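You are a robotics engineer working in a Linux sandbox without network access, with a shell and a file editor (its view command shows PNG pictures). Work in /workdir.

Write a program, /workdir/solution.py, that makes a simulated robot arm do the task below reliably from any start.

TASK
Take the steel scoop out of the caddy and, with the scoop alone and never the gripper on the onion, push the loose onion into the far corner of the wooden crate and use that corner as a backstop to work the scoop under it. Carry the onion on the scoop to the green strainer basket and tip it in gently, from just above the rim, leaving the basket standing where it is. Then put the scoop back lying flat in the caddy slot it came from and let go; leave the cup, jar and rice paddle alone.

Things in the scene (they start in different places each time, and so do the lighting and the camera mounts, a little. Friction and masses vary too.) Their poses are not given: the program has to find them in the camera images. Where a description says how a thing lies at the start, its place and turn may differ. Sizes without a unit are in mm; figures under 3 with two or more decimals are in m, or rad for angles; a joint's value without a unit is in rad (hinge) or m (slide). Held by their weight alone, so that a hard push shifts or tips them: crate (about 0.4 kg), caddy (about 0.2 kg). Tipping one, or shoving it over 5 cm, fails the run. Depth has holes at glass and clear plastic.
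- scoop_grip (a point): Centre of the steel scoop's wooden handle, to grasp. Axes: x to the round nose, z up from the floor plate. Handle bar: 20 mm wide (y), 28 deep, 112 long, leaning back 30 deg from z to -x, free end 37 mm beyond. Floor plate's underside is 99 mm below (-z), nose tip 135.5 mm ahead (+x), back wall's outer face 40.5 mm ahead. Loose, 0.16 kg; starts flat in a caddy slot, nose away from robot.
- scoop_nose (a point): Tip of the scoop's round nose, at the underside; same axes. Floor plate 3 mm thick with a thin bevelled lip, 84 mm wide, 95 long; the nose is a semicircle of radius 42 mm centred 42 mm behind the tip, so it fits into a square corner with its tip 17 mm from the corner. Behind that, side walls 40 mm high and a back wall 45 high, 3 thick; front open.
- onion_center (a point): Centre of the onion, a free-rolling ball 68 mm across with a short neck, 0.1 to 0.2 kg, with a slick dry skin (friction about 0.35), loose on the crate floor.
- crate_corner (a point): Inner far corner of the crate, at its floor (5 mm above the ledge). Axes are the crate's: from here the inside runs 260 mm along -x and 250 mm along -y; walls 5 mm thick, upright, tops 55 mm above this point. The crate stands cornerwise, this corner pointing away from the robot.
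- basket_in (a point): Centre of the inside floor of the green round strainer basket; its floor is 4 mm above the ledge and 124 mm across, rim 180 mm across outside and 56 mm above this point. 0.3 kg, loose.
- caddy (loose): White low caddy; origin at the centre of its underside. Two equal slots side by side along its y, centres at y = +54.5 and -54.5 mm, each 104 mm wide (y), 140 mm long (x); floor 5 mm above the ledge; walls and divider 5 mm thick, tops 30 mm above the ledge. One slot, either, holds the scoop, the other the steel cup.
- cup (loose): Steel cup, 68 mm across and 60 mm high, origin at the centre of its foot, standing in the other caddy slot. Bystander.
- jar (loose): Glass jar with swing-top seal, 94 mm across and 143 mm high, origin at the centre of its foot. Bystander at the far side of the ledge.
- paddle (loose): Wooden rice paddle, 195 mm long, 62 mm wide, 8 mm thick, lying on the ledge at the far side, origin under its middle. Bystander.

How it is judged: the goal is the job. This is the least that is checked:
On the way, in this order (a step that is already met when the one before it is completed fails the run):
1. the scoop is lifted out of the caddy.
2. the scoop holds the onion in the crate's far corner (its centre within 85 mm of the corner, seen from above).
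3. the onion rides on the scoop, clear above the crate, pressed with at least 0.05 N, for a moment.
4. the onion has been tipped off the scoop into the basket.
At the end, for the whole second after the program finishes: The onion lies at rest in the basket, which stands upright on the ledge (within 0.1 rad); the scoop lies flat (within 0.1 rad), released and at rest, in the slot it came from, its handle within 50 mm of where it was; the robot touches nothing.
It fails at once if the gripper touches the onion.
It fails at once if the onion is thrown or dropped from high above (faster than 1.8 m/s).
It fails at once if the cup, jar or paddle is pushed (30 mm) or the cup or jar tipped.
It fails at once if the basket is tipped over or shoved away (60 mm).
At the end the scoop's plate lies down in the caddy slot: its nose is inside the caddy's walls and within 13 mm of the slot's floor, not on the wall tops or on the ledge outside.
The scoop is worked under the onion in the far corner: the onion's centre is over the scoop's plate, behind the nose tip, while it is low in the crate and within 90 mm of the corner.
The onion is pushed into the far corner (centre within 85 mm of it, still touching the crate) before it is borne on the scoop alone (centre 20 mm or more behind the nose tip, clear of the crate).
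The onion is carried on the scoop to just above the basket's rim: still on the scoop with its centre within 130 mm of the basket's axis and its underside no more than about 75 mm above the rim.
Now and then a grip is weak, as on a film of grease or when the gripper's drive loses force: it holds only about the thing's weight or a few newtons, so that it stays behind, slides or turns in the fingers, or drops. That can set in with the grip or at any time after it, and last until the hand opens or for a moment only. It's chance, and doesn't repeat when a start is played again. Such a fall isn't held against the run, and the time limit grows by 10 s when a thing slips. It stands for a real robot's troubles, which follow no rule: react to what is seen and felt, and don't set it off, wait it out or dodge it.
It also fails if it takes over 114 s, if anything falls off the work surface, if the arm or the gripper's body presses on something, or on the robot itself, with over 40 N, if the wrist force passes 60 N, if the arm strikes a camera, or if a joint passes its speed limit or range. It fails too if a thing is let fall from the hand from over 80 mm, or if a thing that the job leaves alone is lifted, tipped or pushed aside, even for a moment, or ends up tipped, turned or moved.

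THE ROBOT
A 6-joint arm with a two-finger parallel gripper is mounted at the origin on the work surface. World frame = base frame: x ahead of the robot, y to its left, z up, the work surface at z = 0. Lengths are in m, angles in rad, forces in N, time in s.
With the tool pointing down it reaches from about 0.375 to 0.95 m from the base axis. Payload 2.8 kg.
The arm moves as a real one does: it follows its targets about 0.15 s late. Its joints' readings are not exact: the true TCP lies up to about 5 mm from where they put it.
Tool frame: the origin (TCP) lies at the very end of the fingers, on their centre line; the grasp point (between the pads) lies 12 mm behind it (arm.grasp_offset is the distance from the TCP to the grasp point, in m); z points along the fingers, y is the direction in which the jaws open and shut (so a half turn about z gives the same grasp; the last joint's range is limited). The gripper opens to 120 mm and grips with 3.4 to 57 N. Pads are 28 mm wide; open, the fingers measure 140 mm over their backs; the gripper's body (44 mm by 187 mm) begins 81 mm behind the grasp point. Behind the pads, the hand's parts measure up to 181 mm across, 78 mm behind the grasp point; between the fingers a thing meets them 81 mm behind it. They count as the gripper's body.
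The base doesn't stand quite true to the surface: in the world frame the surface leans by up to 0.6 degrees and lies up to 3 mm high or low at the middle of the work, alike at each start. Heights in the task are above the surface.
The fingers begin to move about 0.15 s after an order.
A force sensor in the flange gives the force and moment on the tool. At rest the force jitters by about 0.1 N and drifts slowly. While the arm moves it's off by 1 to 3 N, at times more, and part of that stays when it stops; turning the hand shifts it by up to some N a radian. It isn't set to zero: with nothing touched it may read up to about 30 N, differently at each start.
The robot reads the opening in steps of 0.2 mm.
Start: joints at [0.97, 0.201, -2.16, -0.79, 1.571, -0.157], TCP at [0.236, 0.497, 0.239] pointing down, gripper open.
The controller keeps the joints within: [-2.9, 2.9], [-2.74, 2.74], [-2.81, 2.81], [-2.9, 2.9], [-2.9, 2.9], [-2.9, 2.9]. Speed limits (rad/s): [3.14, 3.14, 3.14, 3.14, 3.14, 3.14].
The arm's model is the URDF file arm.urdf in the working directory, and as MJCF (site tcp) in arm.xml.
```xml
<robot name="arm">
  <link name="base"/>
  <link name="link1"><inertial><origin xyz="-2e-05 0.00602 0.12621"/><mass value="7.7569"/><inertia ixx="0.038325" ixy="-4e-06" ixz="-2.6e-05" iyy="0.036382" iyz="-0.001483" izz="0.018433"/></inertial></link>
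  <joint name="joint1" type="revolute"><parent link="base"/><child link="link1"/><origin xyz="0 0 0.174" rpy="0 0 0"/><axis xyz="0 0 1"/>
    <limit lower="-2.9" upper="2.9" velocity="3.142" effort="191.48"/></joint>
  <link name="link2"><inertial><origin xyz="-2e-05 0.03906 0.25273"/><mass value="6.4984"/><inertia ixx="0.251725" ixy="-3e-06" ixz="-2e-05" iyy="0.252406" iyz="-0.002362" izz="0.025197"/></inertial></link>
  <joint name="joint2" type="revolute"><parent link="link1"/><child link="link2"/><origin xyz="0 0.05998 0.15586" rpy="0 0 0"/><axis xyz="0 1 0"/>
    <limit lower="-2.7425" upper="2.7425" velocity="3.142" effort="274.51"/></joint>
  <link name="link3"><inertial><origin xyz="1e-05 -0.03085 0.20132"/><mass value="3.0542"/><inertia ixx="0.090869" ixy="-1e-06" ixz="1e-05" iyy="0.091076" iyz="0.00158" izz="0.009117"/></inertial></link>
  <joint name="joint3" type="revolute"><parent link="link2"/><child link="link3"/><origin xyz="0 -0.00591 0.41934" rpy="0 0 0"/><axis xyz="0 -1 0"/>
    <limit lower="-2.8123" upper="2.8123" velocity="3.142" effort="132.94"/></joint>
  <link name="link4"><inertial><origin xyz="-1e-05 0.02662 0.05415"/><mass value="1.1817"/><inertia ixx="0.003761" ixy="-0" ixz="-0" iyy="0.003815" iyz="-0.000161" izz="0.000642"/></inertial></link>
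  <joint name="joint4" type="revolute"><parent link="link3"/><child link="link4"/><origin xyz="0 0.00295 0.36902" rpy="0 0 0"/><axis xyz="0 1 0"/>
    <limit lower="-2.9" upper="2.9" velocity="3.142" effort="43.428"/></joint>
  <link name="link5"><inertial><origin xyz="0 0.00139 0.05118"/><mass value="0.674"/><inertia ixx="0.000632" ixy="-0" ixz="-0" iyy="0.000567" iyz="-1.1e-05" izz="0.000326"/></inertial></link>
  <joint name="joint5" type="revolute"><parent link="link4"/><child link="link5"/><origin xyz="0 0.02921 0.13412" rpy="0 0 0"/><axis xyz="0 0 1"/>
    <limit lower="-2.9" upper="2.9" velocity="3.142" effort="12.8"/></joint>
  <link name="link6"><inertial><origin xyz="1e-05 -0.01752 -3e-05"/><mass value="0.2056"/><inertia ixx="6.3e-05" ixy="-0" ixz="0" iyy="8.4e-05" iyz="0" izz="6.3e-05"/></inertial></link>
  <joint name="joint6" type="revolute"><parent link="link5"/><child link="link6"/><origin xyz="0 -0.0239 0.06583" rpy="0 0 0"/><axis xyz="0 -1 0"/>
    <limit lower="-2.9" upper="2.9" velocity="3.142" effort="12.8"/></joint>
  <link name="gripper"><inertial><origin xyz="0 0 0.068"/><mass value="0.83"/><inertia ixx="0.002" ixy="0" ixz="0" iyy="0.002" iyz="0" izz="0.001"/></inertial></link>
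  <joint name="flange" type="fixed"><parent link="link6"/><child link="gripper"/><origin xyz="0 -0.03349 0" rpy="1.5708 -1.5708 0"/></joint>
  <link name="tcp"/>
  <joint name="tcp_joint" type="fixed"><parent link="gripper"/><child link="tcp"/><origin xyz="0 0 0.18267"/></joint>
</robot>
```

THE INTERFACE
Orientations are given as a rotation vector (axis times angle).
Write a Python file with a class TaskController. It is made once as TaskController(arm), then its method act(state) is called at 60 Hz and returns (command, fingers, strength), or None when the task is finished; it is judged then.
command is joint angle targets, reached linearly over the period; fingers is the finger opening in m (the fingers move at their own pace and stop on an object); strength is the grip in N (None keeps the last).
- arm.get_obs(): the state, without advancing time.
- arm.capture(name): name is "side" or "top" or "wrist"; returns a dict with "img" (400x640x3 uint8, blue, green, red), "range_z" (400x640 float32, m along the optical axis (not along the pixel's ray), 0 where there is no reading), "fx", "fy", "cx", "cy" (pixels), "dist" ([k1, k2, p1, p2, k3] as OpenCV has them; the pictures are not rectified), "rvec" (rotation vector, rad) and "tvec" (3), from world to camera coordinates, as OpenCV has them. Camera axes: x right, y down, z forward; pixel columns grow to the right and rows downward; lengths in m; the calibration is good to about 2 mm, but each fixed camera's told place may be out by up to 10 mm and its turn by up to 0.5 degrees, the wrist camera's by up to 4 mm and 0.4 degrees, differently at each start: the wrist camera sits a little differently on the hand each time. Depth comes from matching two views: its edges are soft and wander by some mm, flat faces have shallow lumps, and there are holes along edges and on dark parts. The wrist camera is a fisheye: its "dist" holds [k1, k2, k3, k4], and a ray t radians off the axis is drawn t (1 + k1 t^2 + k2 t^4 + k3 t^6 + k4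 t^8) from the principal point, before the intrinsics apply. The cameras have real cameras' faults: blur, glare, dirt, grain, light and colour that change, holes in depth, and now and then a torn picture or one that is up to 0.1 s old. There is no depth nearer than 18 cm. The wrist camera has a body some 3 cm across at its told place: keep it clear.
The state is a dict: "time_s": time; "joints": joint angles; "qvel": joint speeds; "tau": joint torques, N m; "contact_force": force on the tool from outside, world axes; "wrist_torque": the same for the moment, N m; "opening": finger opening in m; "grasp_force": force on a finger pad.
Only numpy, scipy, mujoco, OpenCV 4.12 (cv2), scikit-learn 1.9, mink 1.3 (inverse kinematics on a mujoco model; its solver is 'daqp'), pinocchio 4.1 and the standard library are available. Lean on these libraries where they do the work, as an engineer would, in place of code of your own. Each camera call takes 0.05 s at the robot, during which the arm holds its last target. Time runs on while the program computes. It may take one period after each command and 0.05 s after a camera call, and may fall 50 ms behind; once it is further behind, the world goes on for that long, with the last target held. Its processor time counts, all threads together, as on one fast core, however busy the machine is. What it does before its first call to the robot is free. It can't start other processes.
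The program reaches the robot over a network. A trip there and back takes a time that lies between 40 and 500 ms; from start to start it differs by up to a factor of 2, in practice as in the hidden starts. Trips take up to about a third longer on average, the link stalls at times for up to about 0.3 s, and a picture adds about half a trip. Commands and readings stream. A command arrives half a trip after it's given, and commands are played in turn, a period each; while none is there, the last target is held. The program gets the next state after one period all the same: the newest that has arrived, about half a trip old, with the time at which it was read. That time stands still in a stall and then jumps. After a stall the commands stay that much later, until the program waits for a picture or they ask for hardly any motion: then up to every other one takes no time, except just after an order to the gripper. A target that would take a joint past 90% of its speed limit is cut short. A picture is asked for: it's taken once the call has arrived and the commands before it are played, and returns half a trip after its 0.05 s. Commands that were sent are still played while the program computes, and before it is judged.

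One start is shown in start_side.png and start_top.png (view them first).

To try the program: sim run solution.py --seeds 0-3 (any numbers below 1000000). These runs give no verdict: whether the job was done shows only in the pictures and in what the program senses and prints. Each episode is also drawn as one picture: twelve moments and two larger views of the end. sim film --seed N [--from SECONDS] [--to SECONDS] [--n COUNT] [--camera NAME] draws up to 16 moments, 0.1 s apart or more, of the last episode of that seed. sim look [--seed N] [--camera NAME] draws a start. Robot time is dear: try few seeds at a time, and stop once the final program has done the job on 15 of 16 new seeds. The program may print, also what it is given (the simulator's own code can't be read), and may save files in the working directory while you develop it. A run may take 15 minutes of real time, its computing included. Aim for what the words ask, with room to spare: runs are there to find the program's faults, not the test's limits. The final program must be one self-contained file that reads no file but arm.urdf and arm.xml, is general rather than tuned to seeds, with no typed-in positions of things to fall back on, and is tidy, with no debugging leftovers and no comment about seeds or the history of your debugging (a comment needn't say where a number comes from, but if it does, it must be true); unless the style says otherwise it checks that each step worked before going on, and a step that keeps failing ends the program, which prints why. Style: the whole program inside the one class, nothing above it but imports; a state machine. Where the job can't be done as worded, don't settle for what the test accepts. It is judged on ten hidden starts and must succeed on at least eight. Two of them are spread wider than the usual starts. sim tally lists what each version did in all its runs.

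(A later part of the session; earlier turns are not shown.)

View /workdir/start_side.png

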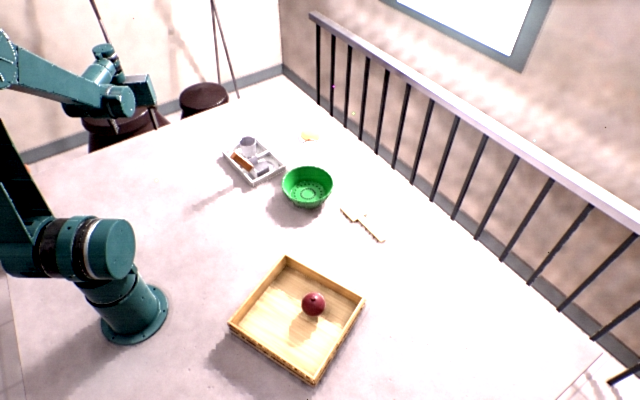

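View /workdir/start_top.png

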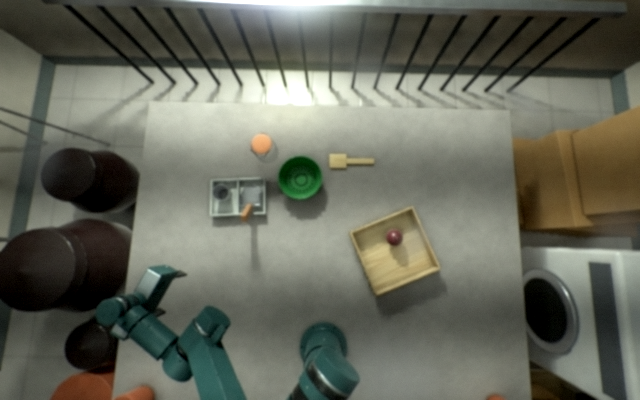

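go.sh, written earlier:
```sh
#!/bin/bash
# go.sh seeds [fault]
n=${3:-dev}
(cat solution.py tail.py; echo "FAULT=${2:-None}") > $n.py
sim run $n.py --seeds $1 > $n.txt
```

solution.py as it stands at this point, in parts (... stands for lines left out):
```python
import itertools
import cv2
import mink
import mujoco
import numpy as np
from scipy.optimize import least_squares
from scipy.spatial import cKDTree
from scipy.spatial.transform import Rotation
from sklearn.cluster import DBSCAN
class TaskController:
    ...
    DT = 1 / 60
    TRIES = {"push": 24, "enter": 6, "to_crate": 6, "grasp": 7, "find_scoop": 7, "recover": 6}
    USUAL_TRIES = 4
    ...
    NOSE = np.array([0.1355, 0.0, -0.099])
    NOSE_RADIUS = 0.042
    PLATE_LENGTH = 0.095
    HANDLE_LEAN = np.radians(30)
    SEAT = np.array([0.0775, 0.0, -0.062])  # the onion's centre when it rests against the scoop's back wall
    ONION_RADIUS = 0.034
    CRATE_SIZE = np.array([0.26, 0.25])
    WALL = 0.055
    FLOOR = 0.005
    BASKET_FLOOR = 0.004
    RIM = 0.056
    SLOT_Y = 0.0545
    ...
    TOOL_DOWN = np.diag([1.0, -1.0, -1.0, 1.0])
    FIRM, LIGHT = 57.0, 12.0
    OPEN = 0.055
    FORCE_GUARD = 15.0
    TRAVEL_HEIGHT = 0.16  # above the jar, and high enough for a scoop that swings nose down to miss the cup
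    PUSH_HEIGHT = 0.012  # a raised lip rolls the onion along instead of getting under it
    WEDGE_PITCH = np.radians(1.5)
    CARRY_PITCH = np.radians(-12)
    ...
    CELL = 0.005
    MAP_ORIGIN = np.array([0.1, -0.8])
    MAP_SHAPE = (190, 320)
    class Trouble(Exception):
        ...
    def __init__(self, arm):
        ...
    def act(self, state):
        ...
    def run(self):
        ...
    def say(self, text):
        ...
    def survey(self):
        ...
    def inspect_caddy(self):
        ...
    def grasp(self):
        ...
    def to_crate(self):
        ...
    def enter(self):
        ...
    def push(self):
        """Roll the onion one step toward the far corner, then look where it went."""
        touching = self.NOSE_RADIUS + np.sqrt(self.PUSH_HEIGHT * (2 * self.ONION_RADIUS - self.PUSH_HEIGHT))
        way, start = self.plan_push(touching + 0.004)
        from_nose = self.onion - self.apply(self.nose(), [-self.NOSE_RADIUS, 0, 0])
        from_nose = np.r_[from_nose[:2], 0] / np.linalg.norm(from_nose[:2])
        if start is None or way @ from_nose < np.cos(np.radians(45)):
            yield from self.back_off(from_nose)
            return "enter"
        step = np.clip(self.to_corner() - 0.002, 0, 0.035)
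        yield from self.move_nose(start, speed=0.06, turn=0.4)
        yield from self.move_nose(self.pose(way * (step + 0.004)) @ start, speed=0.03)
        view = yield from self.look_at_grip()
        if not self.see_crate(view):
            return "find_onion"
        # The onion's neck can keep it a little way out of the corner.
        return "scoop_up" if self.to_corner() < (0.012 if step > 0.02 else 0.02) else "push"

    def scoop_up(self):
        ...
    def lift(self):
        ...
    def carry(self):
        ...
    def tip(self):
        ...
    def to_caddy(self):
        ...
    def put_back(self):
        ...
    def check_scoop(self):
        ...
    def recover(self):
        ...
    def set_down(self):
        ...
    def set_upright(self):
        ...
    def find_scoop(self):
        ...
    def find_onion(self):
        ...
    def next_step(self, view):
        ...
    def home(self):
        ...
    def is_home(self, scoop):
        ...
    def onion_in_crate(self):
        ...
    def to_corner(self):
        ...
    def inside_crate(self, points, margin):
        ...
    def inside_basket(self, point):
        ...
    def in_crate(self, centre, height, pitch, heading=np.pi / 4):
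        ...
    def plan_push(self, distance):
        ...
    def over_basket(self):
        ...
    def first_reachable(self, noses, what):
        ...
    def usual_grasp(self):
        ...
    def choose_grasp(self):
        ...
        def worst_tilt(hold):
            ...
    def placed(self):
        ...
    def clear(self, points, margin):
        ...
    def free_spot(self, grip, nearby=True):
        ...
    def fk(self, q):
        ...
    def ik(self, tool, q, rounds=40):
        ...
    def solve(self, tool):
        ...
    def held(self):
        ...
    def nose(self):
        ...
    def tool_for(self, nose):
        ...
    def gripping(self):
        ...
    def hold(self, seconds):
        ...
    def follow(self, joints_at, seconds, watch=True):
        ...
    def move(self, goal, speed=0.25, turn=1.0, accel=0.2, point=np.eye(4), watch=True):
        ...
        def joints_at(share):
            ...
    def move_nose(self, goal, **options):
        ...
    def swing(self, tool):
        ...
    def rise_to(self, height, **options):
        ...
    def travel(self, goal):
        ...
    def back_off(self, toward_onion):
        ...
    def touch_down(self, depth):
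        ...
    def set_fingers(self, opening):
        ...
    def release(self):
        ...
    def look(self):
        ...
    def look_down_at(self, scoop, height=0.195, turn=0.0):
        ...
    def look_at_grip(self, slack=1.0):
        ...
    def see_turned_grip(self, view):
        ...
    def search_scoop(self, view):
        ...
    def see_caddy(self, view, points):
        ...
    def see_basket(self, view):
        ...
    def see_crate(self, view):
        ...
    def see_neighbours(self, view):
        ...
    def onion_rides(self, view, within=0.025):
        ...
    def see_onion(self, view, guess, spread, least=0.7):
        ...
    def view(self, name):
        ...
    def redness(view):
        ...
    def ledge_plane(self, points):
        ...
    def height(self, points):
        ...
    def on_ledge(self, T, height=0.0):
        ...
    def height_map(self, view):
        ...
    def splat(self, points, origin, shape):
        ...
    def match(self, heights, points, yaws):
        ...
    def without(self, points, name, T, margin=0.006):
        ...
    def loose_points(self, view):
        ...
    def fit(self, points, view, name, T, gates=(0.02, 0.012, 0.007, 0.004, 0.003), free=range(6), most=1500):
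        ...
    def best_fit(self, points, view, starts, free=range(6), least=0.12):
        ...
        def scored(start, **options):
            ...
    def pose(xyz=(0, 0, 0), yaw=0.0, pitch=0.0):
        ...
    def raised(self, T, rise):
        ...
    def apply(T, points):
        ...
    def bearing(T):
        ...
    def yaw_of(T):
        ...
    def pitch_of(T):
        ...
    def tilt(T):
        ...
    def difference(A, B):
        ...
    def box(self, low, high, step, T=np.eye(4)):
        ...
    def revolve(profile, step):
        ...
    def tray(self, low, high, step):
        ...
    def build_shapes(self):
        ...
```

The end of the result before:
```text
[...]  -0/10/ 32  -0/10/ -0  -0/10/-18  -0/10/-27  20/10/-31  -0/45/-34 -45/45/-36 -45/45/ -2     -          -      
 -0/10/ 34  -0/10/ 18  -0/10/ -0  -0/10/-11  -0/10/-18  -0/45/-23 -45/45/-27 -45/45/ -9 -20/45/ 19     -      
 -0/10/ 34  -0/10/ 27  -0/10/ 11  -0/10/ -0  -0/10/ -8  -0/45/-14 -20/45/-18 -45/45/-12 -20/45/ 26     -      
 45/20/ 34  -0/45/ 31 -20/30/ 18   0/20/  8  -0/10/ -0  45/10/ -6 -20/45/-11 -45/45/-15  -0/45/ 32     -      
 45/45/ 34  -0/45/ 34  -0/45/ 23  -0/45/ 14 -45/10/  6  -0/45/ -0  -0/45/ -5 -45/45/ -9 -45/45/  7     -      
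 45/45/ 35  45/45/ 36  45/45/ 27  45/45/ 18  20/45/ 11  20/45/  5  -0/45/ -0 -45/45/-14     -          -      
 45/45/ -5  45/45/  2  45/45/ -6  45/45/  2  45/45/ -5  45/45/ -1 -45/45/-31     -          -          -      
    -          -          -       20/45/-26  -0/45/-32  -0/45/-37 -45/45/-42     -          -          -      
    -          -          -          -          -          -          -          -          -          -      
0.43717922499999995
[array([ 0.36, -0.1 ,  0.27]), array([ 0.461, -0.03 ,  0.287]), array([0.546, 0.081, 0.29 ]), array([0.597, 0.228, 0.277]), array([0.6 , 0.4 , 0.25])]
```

```bash
cd /workdir; python - <<'E'
s=open('solution.py').read()
s=s.replace("""        yield from self.move_nose(self.pose(way * (step + 0.004)) @ start, speed=0.03)
""","""        centre = self.apply(np.linalg.inv(self.crate) @ start, [-self.NOSE_RADIUS, 0, 0])[:2]
        shift = np.minimum(way @ self.crate[:3, :2] * (step + 0.004), -self.NOSE_RADIUS - 0.003 - centre)
        yield from self.move_nose(self.pose(self.crate[:3, :2] @ shift) @ start, speed=0.03)
""")
open('solution.py','w').write(s)
E
./go.sh 11-14; awk '/^seed 12/{exit}1' dev.txt | grep -v '#'; grep -E "seed|peaks|trouble|LOG|back |finished|giving|Error|behind" dev.txt
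```

```text
seed 11: ran (41.06 s, 0.82 s of it while the program computed)
  peaks (forces smoothed over 0.04 s; joint_speed as a share of its limit): {'wrist_N': 8.49, 'joint_speed': 0.41}
  printed:
      0.0 s  survey
      0.0 s  DBG scores 0.60 0.73 0.80
      0.0 s  inspect_caddy
      2.1 s  DBG caddy 0.34 [-0.0014 -0.0053 -0.006 ]
      2.1 s  DBG scoop 0.34
      2.1 s  grasp
      5.5 s  DBG grip 0.68 turned 0.5 slid 0.0010
      5.5 s  to_crate
      9.0 s  DBG grip 0.69 turned 0.4 slid 0.0015
      9.0 s  DBG crate 0.43 [ 0.0116  0.0108 -0.0007]
      9.0 s  DBG ball peak 0.52 r 0.0289 res 0.0005
      9.0 s  DBG onion [-0.1022 -0.0678]
      9.0 s  enter
     11.2 s  DBG grip 0.66 turned 0.3 slid 0.0011
     11.2 s  DBG crate 0.43 [-0.0008  0.0013  0.0013]
     11.2 s  DBG ball peak 0.57 r 0.0295 res 0.0006
     11.2 s  DBG onion [-0.1016 -0.0689]
     11.2 s  push
     13.5 s  DBG grip 0.66 turned 0.3 slid 0.0008
     13.5 s  DBG crate 0.49 [ 0.0002 -0.0001 -0.0003]
     13.5 s  DBG ball peak 0.61 r 0.0307 res 0.0006
     13.5 s  DBG onion [-0.0664 -0.0495]
     13.5 s  push
     15.6 s  DBG grip 0.66 turned 0.5 slid 0.0014
     15.6 s  DBG crate 0.49 [ 0.0002  0.0001 -0.0003]
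     15.6 s  DBG ball peak 0.59 r 0.0313 res 0.0008
     15.6 s  DBG onion [-0.0306 -0.0304]
     15.6 s  scoop_up
     20.2 s  DBG crate 0.42 [ 0.0012 -0.0008 -0.0004]
     20.2 s  DBG ball peak 0.61 r 0.0326 res 0.0005
     20.2 s  DBG onion [-0.032 -0.03 ]
     20.2 s  DBG floor 0.0002 behind tip 0.0231
     20.2 s  lift
     22.9 s  DBG grip 0.42 turned 0.4 slid 0.0014
     22.9 s  DBG ball peak 0.60 r 0.0305 res 0.0008
     22.9 s  carry
     26.3 s  DBG grip 0.43 turned 0.5 slid 0.0012
     26.3 s  DBG ball peak 0.64 r 0.0301 res 0.0004
     26.3 s  DBG basket 0.43 [ 0.0053  0.0008 -0.0009]
     26.3 s  tip
     29.7 s  DBG ball peak 0.56 r 0.0206 res 0.0007
     31.1 s  DBG grip 0.71 turned 0.3 slid 0.0014
     31.1 s  DBG basket 0.37 [ 0.0003 -0.0002 -0.    ]
     31.1 s  DBG ball peak 0.51 r 0.0289 res 0.0008
     31.1 s  to_caddy
     34.1 s  DBG grip 0.69 turned 0.4 slid 0.0017
     34.1 s  DBG caddy 0.23 [ 0.0004 -0.0006  0.    ]
     34.1 s  put_back
     39.0 s  check_scoop
     39.6 s  DBG back 0.49 tilt 0.007 [0.0006 0.0007 0.0002]
     39.6 s  finished: the scoop is back in its slot and the onion is in the basket
    LOG a7b1ae8c_19929
seed 11: ran (41.06 s, 0.82 s of it while the program computed)
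  peaks (forces smoothed over 0.04 s; joint_speed as a share of its limit): {'wrist_N': 8.49, 'joint_speed': 0.41}
     20.2 s  DBG floor 0.0002 behind tip 0.0231
     39.6 s  DBG back 0.49 tilt 0.007 [0.0006 0.0007 0.0002]
     39.6 s  finished: the scoop is back in its slot and the onion is in the basket
    LOG a7b1ae8c_19929
seed 12: ran (41.76 s, 0.83 s of it while the program computed)
  peaks (forces smoothed over 0.04 s; joint_speed as a share of its limit): {'wrist_N': 7.5, 'joint_speed': 0.39}
     20.6 s  DBG floor 0.0009 behind tip 0.0239
     40.3 s  DBG back 0.46 tilt 0.002 [ 0.0008  0.0018 -0.0003]
     40.3 s  finished: the scoop is back in its slot and the onion is in the basket
    LOG 7bc4c925_19929
seed 13: ran (41.9 s, 0.78 s of it while the program computed)
  peaks (forces smoothed over 0.04 s; joint_speed as a share of its limit): {'wrist_N': 8.4, 'joint_speed': 0.31}
     20.8 s  DBG floor 0.0008 behind tip 0.0243
     40.4 s  DBG back 0.45 tilt 0.009 [ 0.0013  0.0008 -0.0003]
     40.4 s  finished: the scoop is back in its slot and the onion is in the basket
    LOG 1a7e14bc_19930
seed 14: ran (42.1 s, 0.97 s of it while the program computed)
  peaks (forces smoothed over 0.04 s; joint_speed as a share of its limit): {'wrist_N': 17.09, 'joint_speed': 0.42}
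     19.9 s  DBG floor 0.0005 behind tip 0.0249
     27.6 s  trouble: the hand ran into something
     40.6 s  DBG back 0.48 tilt 0.003 [ 0.0011  0.0012 -0.0006]
     40.6 s  finished: the scoop is back in its slot and the onion is in the basket
    LOG 0cb55d28_19931
seed 11 drawn, picture: /workdir/pics/film_18_11.png
seed 12 drawn, picture: /workdir/pics/film_18_12.png
seed 13 drawn, picture: /workdir/pics/film_18_13.png
seed 14 drawn, picture: /workdir/pics/film_18_14.png
```

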